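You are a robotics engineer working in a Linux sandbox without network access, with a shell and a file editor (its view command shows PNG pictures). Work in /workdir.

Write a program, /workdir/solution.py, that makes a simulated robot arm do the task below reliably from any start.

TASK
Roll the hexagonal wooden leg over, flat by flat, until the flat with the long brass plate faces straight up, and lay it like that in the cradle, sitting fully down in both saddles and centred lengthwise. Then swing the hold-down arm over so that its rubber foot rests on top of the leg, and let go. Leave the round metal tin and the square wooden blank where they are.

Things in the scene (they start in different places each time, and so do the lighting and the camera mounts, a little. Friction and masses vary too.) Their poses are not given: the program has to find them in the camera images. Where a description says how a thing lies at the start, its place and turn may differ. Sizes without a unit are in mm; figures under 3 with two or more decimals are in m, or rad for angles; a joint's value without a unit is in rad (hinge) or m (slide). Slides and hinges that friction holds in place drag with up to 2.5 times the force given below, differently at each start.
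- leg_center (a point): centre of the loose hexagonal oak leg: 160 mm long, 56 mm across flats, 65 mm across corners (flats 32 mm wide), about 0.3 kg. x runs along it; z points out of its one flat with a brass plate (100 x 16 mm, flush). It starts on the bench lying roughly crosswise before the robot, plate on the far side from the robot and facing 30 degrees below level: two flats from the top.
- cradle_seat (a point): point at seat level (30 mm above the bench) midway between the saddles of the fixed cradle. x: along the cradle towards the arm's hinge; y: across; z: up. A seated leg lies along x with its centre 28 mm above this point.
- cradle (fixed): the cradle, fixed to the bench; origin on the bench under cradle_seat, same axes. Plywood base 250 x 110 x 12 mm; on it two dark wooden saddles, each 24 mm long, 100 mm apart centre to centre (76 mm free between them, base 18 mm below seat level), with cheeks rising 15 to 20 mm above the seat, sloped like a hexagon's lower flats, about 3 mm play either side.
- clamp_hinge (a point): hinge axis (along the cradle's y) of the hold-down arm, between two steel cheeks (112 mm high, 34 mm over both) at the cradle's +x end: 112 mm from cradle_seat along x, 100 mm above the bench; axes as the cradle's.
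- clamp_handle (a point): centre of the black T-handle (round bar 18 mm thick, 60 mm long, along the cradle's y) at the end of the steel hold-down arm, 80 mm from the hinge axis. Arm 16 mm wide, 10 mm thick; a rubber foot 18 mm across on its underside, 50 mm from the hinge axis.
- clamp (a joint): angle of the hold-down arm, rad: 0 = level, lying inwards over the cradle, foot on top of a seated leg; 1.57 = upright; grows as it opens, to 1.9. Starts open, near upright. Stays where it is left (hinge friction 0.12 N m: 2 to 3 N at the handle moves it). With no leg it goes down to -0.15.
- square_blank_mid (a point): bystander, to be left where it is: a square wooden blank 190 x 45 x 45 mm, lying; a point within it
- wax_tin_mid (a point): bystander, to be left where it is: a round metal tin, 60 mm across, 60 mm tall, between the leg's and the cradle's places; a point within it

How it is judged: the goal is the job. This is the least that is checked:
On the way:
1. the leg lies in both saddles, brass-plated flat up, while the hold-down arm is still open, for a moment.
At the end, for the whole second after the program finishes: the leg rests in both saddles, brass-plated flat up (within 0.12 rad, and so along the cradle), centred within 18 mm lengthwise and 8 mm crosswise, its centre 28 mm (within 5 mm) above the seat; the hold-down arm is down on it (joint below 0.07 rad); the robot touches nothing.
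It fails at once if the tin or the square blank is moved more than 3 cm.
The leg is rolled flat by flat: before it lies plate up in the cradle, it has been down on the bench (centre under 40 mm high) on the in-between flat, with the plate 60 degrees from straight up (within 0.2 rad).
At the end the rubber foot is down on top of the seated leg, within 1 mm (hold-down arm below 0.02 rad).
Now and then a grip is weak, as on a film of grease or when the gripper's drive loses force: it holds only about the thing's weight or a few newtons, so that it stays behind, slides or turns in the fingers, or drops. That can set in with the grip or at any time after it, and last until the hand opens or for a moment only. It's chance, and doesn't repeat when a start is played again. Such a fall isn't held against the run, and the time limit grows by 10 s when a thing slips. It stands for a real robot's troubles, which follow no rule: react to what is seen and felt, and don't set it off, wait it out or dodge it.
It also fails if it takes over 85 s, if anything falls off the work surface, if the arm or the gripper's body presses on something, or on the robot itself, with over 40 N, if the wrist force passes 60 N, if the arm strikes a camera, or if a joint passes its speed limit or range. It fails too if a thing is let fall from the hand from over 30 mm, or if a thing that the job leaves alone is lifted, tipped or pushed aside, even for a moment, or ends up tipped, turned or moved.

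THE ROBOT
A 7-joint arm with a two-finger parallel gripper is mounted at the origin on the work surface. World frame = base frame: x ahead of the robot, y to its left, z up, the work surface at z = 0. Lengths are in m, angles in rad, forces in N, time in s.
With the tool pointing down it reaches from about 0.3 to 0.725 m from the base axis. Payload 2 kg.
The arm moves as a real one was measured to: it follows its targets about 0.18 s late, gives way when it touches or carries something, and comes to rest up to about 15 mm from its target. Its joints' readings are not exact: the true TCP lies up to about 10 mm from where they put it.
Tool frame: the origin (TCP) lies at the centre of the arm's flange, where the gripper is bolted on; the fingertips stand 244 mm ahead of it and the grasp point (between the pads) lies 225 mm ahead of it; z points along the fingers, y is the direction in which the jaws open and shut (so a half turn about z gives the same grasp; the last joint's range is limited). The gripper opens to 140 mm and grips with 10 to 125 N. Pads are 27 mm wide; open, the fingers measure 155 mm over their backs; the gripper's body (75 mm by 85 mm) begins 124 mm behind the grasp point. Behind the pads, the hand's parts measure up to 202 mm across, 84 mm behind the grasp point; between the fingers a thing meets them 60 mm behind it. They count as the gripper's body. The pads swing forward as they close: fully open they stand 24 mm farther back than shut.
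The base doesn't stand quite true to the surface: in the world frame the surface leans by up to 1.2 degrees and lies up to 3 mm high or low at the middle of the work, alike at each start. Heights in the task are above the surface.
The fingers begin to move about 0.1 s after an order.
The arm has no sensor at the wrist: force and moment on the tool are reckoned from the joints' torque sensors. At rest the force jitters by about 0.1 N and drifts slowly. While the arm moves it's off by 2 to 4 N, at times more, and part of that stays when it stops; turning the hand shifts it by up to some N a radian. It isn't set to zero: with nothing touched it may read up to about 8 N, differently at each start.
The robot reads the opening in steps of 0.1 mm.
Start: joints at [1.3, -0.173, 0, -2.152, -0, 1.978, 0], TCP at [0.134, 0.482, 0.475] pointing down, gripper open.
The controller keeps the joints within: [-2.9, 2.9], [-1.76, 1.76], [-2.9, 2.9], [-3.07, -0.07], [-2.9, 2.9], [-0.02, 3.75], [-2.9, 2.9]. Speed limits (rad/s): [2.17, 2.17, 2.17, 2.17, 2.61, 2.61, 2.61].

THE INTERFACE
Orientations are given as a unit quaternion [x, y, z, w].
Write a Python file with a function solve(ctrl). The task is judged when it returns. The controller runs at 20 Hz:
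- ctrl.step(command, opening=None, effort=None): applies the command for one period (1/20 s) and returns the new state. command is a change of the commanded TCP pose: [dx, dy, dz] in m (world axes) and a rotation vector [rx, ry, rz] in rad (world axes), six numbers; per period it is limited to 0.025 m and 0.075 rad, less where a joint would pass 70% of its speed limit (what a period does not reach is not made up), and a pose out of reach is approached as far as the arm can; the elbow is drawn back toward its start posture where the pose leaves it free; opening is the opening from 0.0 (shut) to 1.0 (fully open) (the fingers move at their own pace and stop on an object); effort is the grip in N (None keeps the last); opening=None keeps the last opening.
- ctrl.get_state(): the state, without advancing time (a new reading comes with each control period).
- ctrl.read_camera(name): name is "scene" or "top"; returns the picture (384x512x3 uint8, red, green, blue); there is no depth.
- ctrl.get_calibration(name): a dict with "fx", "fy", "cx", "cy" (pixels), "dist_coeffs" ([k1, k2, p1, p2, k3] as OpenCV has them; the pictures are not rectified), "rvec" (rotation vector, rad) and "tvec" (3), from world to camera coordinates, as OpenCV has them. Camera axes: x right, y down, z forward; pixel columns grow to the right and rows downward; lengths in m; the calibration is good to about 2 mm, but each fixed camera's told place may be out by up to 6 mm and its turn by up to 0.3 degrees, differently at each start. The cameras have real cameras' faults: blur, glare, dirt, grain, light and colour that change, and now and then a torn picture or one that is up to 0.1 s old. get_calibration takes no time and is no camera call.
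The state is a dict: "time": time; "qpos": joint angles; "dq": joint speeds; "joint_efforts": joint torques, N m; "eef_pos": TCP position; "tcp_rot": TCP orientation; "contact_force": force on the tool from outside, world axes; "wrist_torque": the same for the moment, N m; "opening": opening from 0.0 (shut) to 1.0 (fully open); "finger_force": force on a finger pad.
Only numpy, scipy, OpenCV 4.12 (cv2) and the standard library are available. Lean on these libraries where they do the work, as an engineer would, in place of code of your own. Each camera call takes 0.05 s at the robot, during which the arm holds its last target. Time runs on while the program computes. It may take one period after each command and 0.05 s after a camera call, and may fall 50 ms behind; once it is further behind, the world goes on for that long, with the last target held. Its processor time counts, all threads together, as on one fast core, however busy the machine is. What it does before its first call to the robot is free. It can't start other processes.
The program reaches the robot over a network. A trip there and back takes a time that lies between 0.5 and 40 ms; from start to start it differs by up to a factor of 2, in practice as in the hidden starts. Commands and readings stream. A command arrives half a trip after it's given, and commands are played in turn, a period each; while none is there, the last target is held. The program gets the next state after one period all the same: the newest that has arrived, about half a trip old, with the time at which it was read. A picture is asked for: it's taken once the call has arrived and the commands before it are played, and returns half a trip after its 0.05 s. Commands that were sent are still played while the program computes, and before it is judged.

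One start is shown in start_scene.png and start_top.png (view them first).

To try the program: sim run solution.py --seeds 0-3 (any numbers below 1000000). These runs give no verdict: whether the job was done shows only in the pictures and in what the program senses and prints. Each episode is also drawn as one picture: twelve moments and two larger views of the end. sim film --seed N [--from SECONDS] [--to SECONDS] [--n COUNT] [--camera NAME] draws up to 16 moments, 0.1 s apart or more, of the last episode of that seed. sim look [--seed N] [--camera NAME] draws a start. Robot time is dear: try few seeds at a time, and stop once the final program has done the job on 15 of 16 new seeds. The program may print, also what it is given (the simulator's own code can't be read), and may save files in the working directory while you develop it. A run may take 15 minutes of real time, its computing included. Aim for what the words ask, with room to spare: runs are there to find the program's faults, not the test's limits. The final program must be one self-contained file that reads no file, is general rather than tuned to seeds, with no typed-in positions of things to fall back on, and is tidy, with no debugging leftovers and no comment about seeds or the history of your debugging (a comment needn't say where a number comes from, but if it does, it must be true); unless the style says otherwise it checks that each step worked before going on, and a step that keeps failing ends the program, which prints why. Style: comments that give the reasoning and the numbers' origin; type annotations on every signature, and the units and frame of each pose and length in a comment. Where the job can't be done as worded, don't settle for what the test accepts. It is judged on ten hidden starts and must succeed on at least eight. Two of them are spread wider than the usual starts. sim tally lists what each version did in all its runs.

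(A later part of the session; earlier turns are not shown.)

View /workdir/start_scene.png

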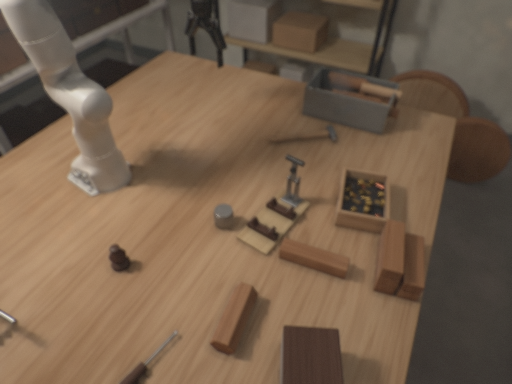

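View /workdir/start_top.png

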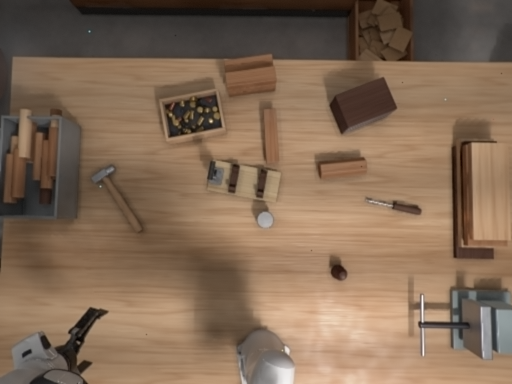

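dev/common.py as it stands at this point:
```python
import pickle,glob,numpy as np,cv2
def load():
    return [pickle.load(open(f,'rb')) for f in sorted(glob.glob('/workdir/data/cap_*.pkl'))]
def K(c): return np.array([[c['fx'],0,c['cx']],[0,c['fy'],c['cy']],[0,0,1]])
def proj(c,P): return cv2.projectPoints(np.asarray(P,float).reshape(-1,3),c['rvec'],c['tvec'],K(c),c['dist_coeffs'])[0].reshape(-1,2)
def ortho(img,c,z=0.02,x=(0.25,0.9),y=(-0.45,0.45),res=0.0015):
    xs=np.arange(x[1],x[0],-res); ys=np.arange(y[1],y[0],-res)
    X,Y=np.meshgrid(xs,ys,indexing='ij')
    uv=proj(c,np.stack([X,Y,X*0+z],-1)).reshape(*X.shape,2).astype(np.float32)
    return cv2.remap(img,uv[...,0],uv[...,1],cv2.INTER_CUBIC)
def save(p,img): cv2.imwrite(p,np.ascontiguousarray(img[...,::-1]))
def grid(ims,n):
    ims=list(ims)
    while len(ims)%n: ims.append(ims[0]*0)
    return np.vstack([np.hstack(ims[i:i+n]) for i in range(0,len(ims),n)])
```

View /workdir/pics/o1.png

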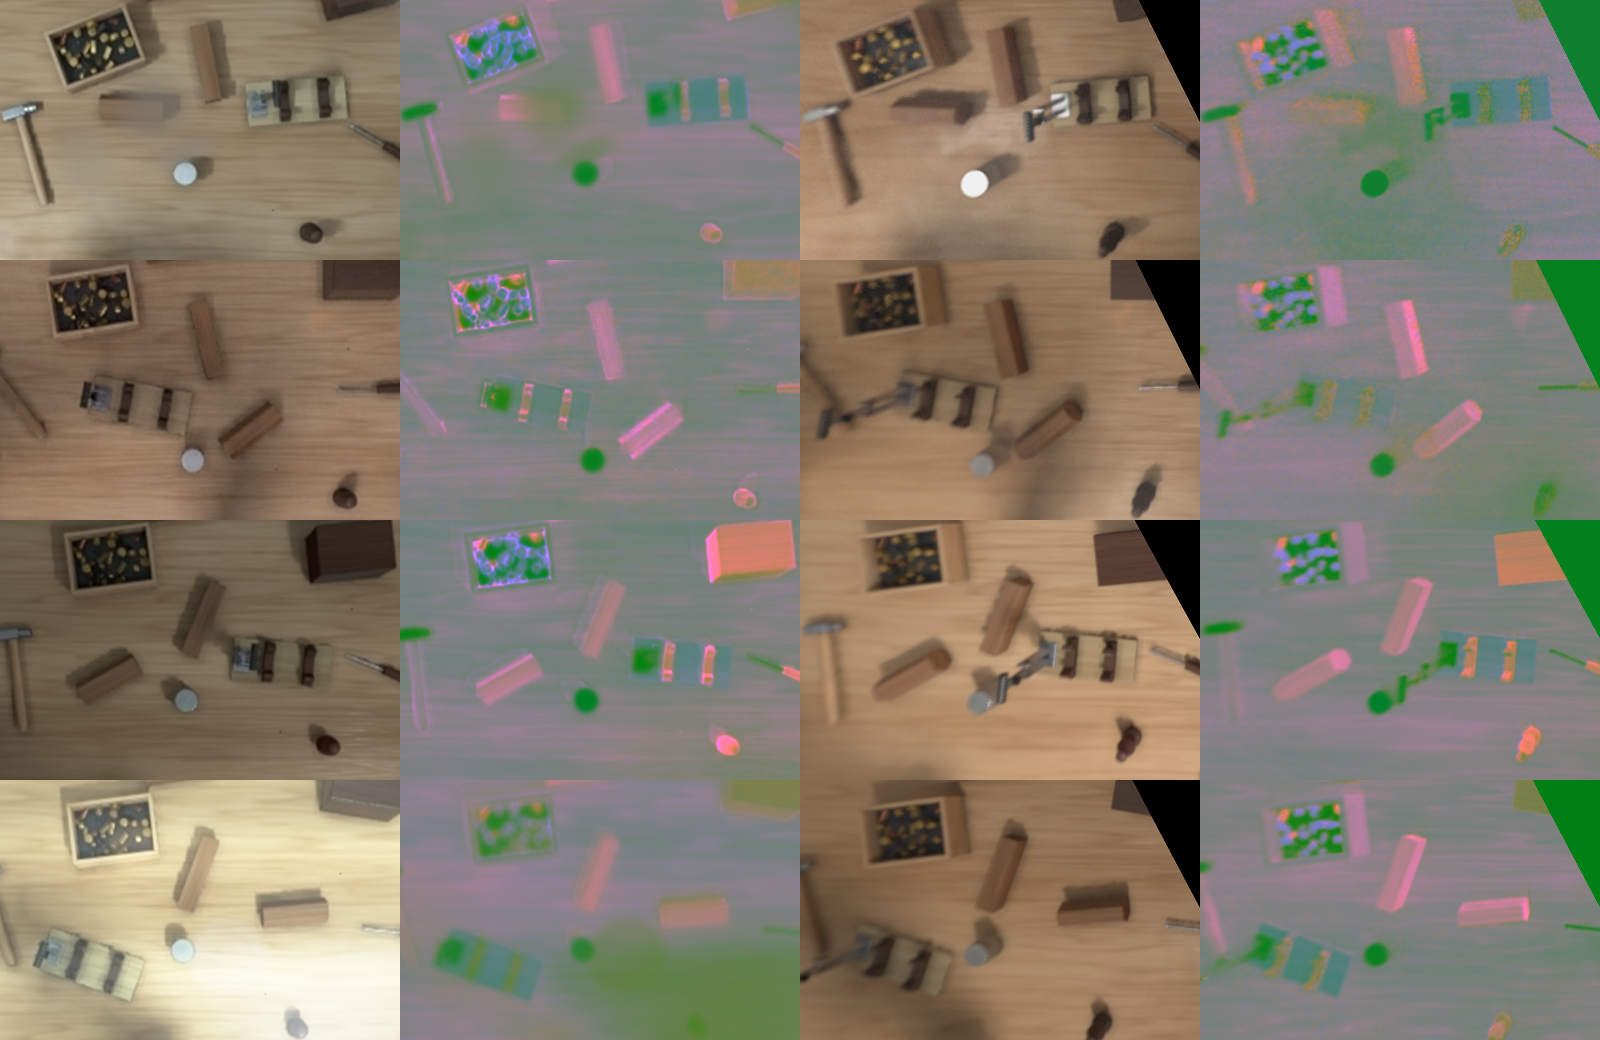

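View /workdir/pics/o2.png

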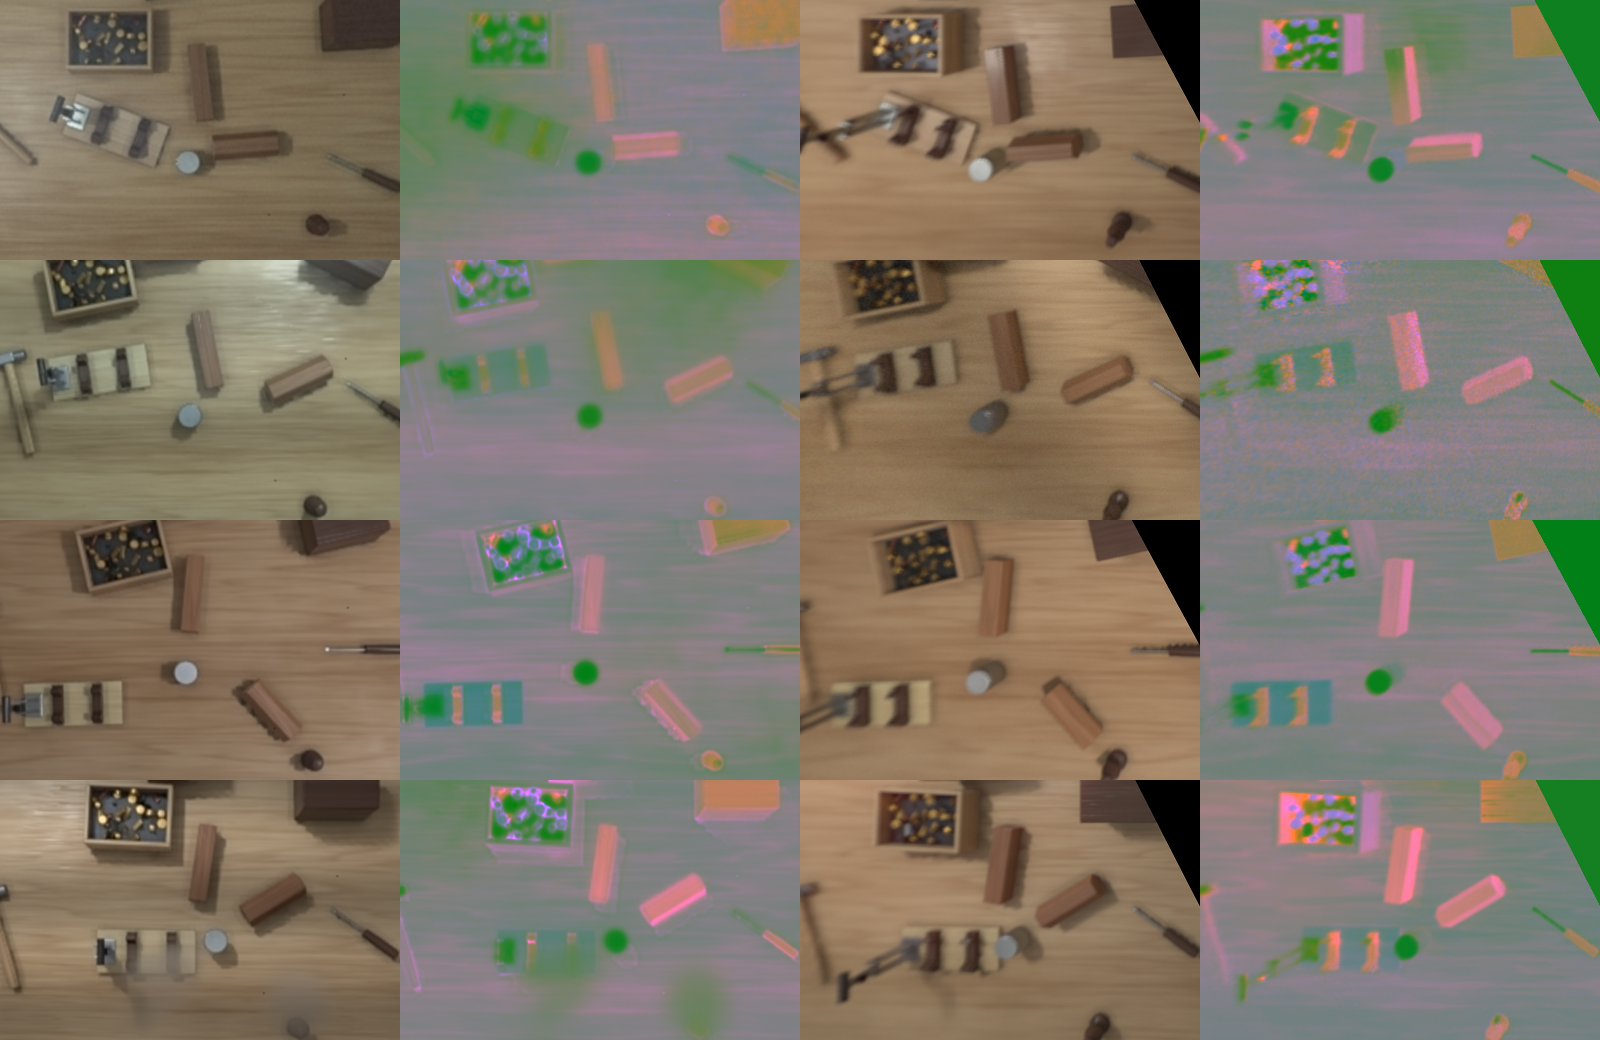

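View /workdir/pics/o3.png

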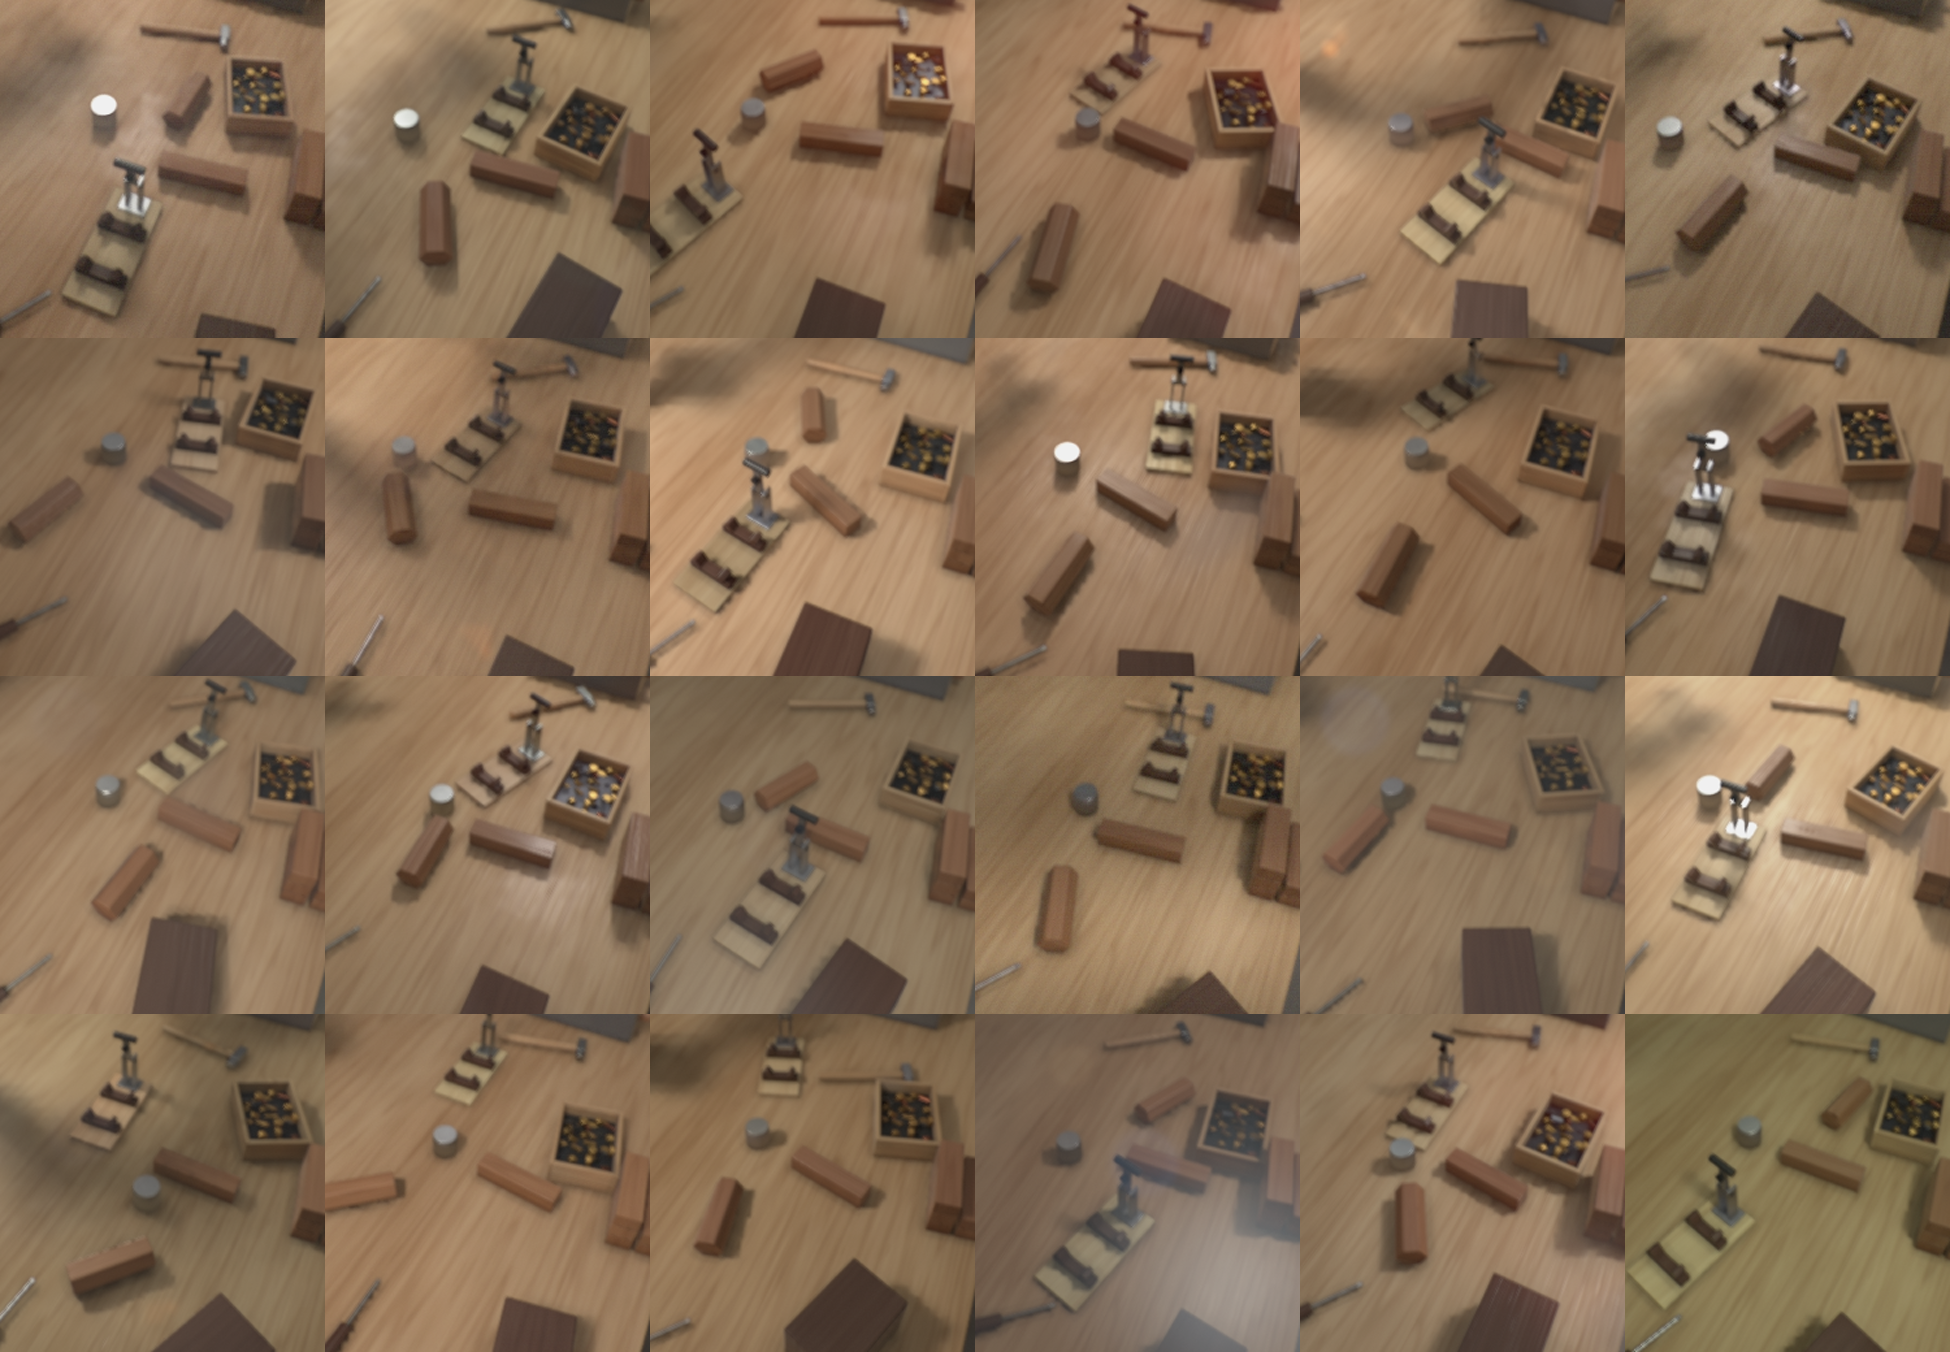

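```bash
cd /workdir/dev; cat > v3.py <<'E'
from common import *
D=load()
RES=0.004; xs=np.arange(0.2,0.9,RES); ys=np.arange(-0.56,0.56,RES)
X,Y=np.meshgrid(xs,ys,indexing='ij')
def feat(im):
    im=im.astype(np.float32)
    bg=cv2.resize(cv2.medianBlur(cv2.resize(im,None,fx=.25,fy=.25,interpolation=cv2.INTER_AREA).astype(np.uint8),21),(512,384)).astype(np.float32)
    L=np.log((cv2.GaussianBlur(im,(0,0),.8)+8)/(bg+8))
    a=L[...,0]-L[...,1];b=L[...,1]-L[...,2]
    return np.dstack([L.mean(2),a-0.6*b,a+b])
def orth(F,c,z):
    uv=proj(c,np.stack([X,Y,X*0+z],-1)).reshape(*X.shape,2).astype(np.float32)
    return cv2.remap(F,uv[...,0],uv[...,1],cv2.INTER_LINEAR)
g=np.arange(-42,43)*RES; U,V=np.meshgrid(g,g,indexing='ij')
def box(yaw,cx,lx,ly):
    u=U*np.cos(yaw)+V*np.sin(yaw)-cx; v=-U*np.sin(yaw)+V*np.cos(yaw)
    return (np.clip((lx/2-abs(u))/RES+.5,0,1)*np.clip((ly/2-abs(v))/RES+.5,0,1)).astype(np.float32)
n=lambda m:m/m.sum()
out=[];res=[]
for i,d in enumerate(D):
    Fs={k:orth(feat(np.median(d[k],0)),d['cal'][k],0.025) for k in('top','scene')}
    F=Fs['top']*.6+Fs['scene']*.4
    best=(-9,)
    for yaw in np.radians(np.arange(0,360,5)):
        s1=box(yaw,.05,.024,.085);s2=box(yaw,-.05,.024,.085);base=box(yaw,0,.2,.1)-box(yaw,.05,.036,.1)-box(yaw,-.05,.036,.1);st=box(yaw,.112,.045,.05)
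        f=lambda ch,k:cv2.filter2D(np.ascontiguousarray(F[...,ch]),-1,k)
        S=np.minimum(f(0,n(base)-n(s1)),f(0,n(base)-n(s2)))-3*f(1,n(base))-f(2,n(st))
        j=np.unravel_index(S.argmax(),S.shape)
        if S[j]>best[0]: best=(S[j],xs[j[0]],ys[j[1]],yaw)
    print(i,np.round(best,3)); res.append(best[1:])
    _,x,y,yaw=best
    u,v=np.meshgrid(np.arange(-.15,.2,.001),np.arange(.09,-.09,-.001))
    P=np.stack([x+u*np.cos(yaw)-v*np.sin(yaw),y+u*np.sin(yaw)+v*np.cos(yaw),u*0+.025],-1)
    uv=proj(d['cal']['top'],P).reshape(*u.shape,2).astype(np.float32)
    out.append(cv2.remap(np.mean(d['top'],0).astype(np.uint8),uv[...,0],uv[...,1],cv2.INTER_CUBIC))
save('/workdir/pics/o1.png',grid(out,4))
np.save('coarse.npy',res)
ims=[]
for i in [0,2,8,11,4,23]:
    x,y,yaw=res[i];c=proj(D[i]['cal']['scene'],[x,y+.03,.06])[0].astype(int)
    ims.append(cv2.resize(cv2.getRectSubPix(np.mean(D[i]['scene'],0).astype(np.uint8),(110,130),(float(c[0]),float(c[1]))),None,fx=5,fy=5,interpolation=cv2.INTER_CUBIC))
save('/workdir/pics/o2.png',grid(ims,3))
E
python3 v3.py
```

View /workdir/pics/o1.png

View /workdir/pics/o2.png

```text
0 [ 1.211  0.652 -0.26   1.658]
1 [0.944 0.612 0.148 1.484]
2 [ 1.145  0.464 -0.296  1.222]
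3 [0.819 0.488 0.168 1.309]
4 [ 1.252  0.668 -0.116  1.309]
5 [1.024 0.52  0.096 1.222]
6 [1.105 0.648 0.188 1.745]
7 [0.997 0.544 0.136 1.396]
8 [ 1.088  0.548 -0.22   1.484]
9 [1.209 0.652 0.224 1.833]
10 [0.827 0.44  0.26  1.222]
11 [ 1.161  0.524 -0.188  1.833]
12 [1.07  0.576 0.24  1.309]
13 [0.745 0.572 0.192 1.222]
14 [ 1.036  0.644 -0.2    1.484]
15 [0.999 0.624 0.24  1.745]
16 [0.988 0.456 0.312 1.833]
17 [ 0.928  0.532 -0.152  1.658]
18 [0.877 0.44  0.1   1.658]
19 [1.267 0.44  0.308 1.571]
20 [1.015 0.432 0.308 1.92 ]
21 [ 1.207  0.64  -0.224  1.309]
22 [0.772 0.476 0.12  1.571]
23 [ 1.041  0.532 -0.272  1.309]
```

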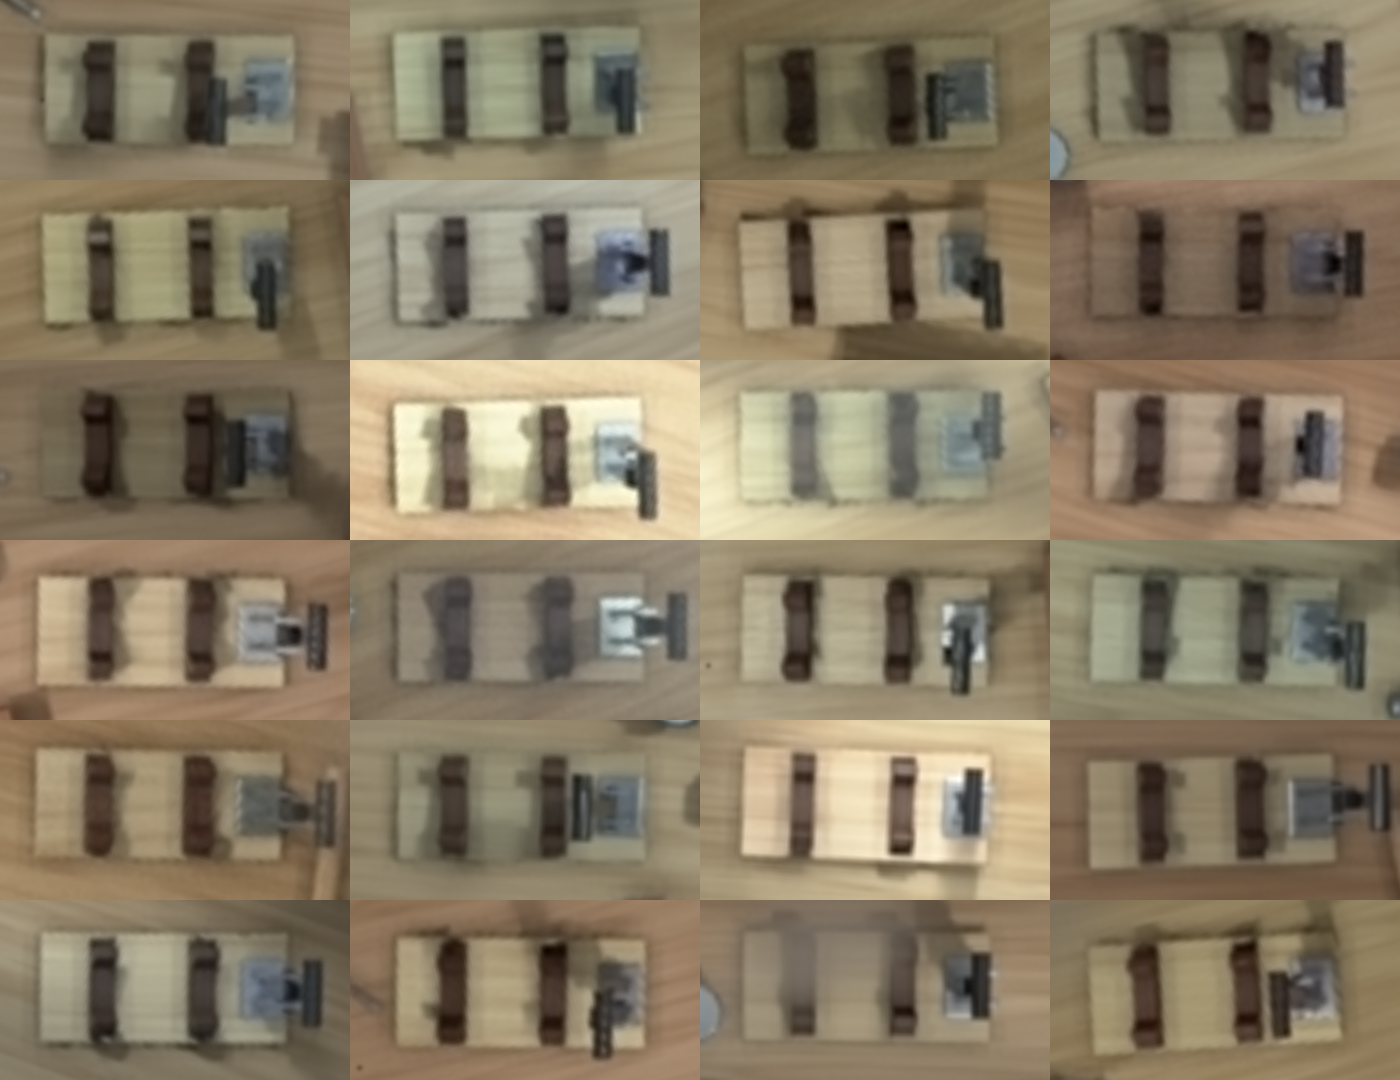

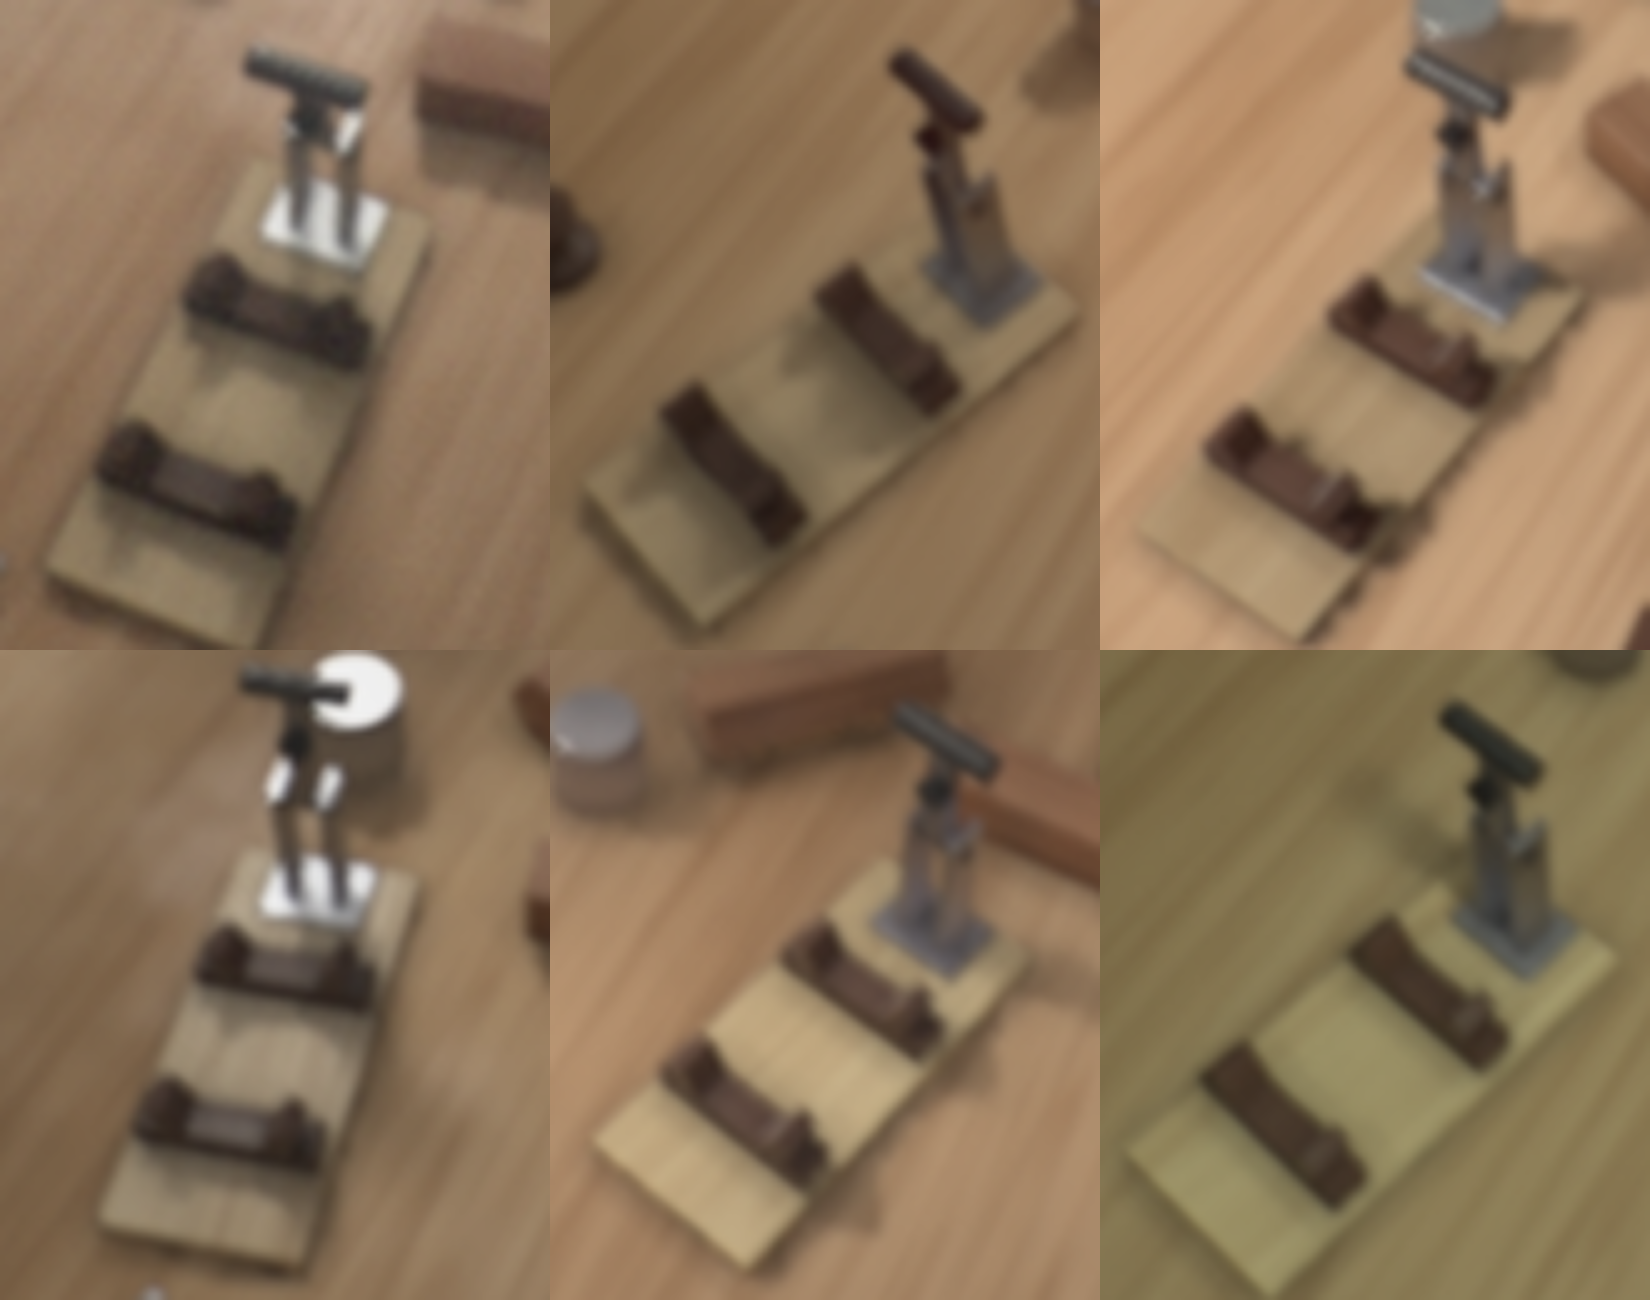

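```bash
cd /workdir/dev; cat > vis0.py <<'E'
from common import *
from scipy.spatial.transform import Rotation as Rot
from scipy.optimize import differential_evolution as de
class View:
    def __init__(s,c,frames):
        s.c=c; s.eye=-cv2.Rodrigues(c['rvec'])[0].T@c['tvec']
        im=np.median(frames,0).astype(np.float32); s.im=im
        bg=cv2.resize(cv2.medianBlur(cv2.resize(im,None,fx=.25,fy=.25,interpolation=cv2.INTER_AREA).astype(np.uint8),21),(512,384)).astype(np.float32)
        rel=cv2.GaussianBlur(im,(0,0),.6)/(bg+4)
        F=cv2.transform(rel,np.array([[1/3,1/3,1/3],[5,-8,3],[1,0,-1]]))
        s.F=F
        s.gx=cv2.Sobel(F,-1,1,0,scale=1/8);s.gy=cv2.Sobel(F,-1,0,1,scale=1/8)
def prism(poly,x0,x1,skip_low=False):
    poly=np.array(poly,float);n=len(poly);E=[]
    d=np.roll(poly,-1,0)-poly; N=np.c_[np.zeros(n),d[:,1],-d[:,0]];N/=np.linalg.norm(N,axis=1)[:,None]
    for i in range(n):
        a,b=poly[i],poly[(i+1)%n]
        E.append(([x0,*a],[x1,*a],N[i],N[i-1]))
        E.append(([x0,*a],[x0,*b],N[i],[-1,0,0]));E.append(([x1,*a],[x1,*b],N[i],[1,0,0]))
    S=[]
    for a,b,n1,n2 in E:
        a=np.array(a);b=np.array(b);k=int(np.ceil(np.linalg.norm(b-a)/0.045))
        for j in range(k): S.append([a+(b-a)*j/k,a+(b-a)*(j+1)/k,n1,n2])
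    return np.array(S,float)
def boxw(x0,x1,w,z0,z1): return prism([(-w/2,z0),(w/2,z0),(w/2,z1),(-w/2,z1)],x0,x1)
HEX=[(0.0323*np.cos(a),0.0323*np.sin(a)) for a in np.arange(6)*np.pi/3]
LEG=prism(HEX,-.08,.08)+np.array([[0,0,.028]]*2+[[0,0,0]]*2)
BLANK=boxw(-.095,.095,.045,0,.045)
def cradle(bx=.017,sw=.096,sh=.030,px=.112,pl=.048,pw=.06):
    p=boxw(px-pl/2,px+pl/2,pw,.012,.016)
    return np.concatenate([boxw(bx-.125,bx+.125,.11,0,.012),boxw(.038,.062,sw,.012,sh),boxw(-.062,-.038,sw,.012,sh),p[p[:,:2,2].min(1)>.015]])
T=(np.arange(5)+.5)/5
def vis(v,W,R,t):
    e=(v.eye-t)@R-W[:,0]
    return (np.einsum('sk,snk->sn',e,W[:,2:])>0).any(1)
def score(v,W,R,t,m0=.06):
    P=np.einsum('pij,sej->psei',R,W[:,:2])+t[:,None,None]
    uv=proj(v.c,P).reshape(len(R),-1,2,2).astype(np.float32)
    d=uv[:,:,1]-uv[:,:,0]; L=np.linalg.norm(d,axis=-1)+1e-6
    p=(uv[:,:,:1]+d[:,:,None]*T[:,None].astype(np.float32)).reshape(len(R),-1,2)
    gx,gy=[cv2.remap(g,p,None,cv2.INTER_LINEAR).reshape(len(R),-1,5,3).mean(2) for g in(v.gx,v.gy)]
    m=np.linalg.norm(gx*d[...,1:]-gy*d[...,:1],axis=-1)/L
    return (L*np.log1p((m/m0)**2)).sum(1)/L.sum(1)
def RT(p,z=0):
    p=np.atleast_2d(p); return Rot.from_euler('z',p[:,2]).as_matrix(),np.c_[p[:,:2],np.full(len(p),z)]
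def fit(v,W,p0,z=0,rng=(.02,.02,.15)):
    R,t=RT(p0,z);Wv=W[vis(v,W,R[0],t[0])]
    r=de(lambda p:-score(v,Wv,*RT(p.T,z)),np.c_[np.array(p0)-rng,np.array(p0)+rng],vectorized=True,updating='deferred',popsize=20,maxiter=20,tol=0,polish=False,seed=0)
    return r.x,-r.fun
def draw(v,W,p,z=0,S=4,sz=(100,80)):
    R,t=RT(p,z);W=W[vis(v,W,R[0],t[0])]
    c=proj(v.c,t[0]+[0,0,.02])[0].round()
    o=c-np.array(sz)//2
    im=cv2.warpAffine(v.im,np.array([[S,0,-S*o[0]],[0,S,-S*o[1]]]),(sz[0]*S,sz[1]*S),flags=cv2.INTER_CUBIC).clip(0,255).astype(np.uint8)
    uv=(proj(v.c,W[:,:2]@R[0].T+t[0]).reshape(-1,2,2)-o)*S
    for a,b in uv.round().astype(int): cv2.line(im,tuple(map(int,a)),tuple(map(int,b)),(0,255,255),1)
    return im
E
cat > v4.py <<'E'
from vis0 import *
import time
D=load();C=np.load('coarse.npy')
V=[{k:View(d['cal'][k],d[k]) for k in('top','scene')} for d in D]
par=dict(bx=.017,sw=.096,sh=.030,px=.112,pl=.048,pw=.06)
for it in range(2):
    W=cradle(**par);t=time.time()
    F=[{k:fit(v[k],W,c) for k in v} for v,c in zip(V,C)];print((time.time()-t)/48)
    for key in par:
        vals=par[key]+np.arange(-6,7)*.001;s=[]
        for x in vals:
            W=cradle(**{**par,key:x});tot=0
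            for v,f in zip(V,F):
                for k in v:
                    R,t=RT(f[k][0]);tot+=score(v[k],W[vis(v[k],W,R[0],t[0])],R,t)[0]
            s.append(tot)
        par[key]=vals[np.argmax(s)]
    print(par)
for i,f in enumerate(F): print(i,f['top'][0].round(3),((f['scene'][0]-f['top'][0])*1000).round(1),round(f['top'][1],2),round(f['scene'][1],2))
W=cradle(**par)
save('/workdir/pics/o1.png',grid([draw(V[i][k],W,F[i][k][0]) for i in (0,2,7,8,10,13,19,22) for k in V[i]],4))
E
python3 v4.py
```

View /workdir/pics/o1.png

```text
0.11734440426031749
{'bx': np.float64(0.016), 'sw': np.float64(0.098), 'sh': np.float64(0.024), 'px': np.float64(0.114), 'pl': np.float64(0.045), 'pw': np.float64(0.06)}
0.1163905958334605
{'bx': np.float64(0.016), 'sw': np.float64(0.099), 'sh': np.float64(0.021), 'px': np.float64(0.113), 'pl': np.float64(0.045), 'pw': np.float64(0.06)}
0 [ 0.653 -0.26   1.647] [-9.9  3.   6.5] 1.49 1.48
1 [0.607 0.152 1.506] [  5.9 -11.8   1.6] 1.67 1.51
2 [ 0.471 -0.298  1.259] [-12.7   8.6 -10.8] 1.36 1.3
3 [0.479 0.178 1.325] [ 2.5 -2.8 -4.1] 1.26 1.21
4 [ 0.666 -0.115  1.339] [-0.6  3.5  0.9] 1.9 1.86
5 [0.517 0.103 1.246] [-0.9 -5.7  5.1] 1.25 1.15
6 [0.65  0.189 1.802] [ 0.2  0.2 -3. ] 2.11 1.21
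7 [0.536 0.138 1.391] [ 2.1  2.9 -9.4] 1.35 1.0
8 [ 0.543 -0.219  1.484] [  4.8  -1.8 -20. ] 1.21 1.23
9 [0.658 0.23  1.86 ] [-11.6   4.7   3. ] 1.69 1.82
10 [0.434 0.265 1.234] [  5.3  -8.4 -13.5] 0.91 1.03
11 [ 0.52  -0.19   1.812] [ 1.4  8.3 -3.9] 1.92 1.46
12 [0.577 0.239 1.296] [  4.5 -11.8  -3.2] 1.96 1.41
13 [0.572 0.201 1.227] [ -7.7  -2.3 -24.1] 1.05 1.07
14 [ 0.647 -0.203  1.457] [-2.5 -1.6 -4.9] 1.47 0.94
15 [0.626 0.243 1.732] [-0.1 -3.5 -5.9] 1.38 1.23
16 [0.451 0.308 1.816] [ 8.8  4.5 -5.3] 1.7 1.02
17 [ 0.528 -0.15   1.667] [  8.2  -1.7 -18.7] 1.19 1.05
18 [0.433 0.101 1.622] [ 5.1  0.6 -2.5] 1.95 1.21
19 [0.441 0.308 1.604] [-9.4 -2.5 -8.1] 2.08 1.74
20 [0.429 0.309 1.912] [  8.1  -3.9 -12.2] 2.03 1.26
21 [ 0.645 -0.223  1.297] [-7.6 -1.1  3.5] 2.1 1.25
22 [0.472 0.123 1.549] [-2.6  2.8 10.9] 1.23 1.19
23 [ 0.536 -0.278  1.363] [-3.   9.3  3.2] 1.83 1.45
```

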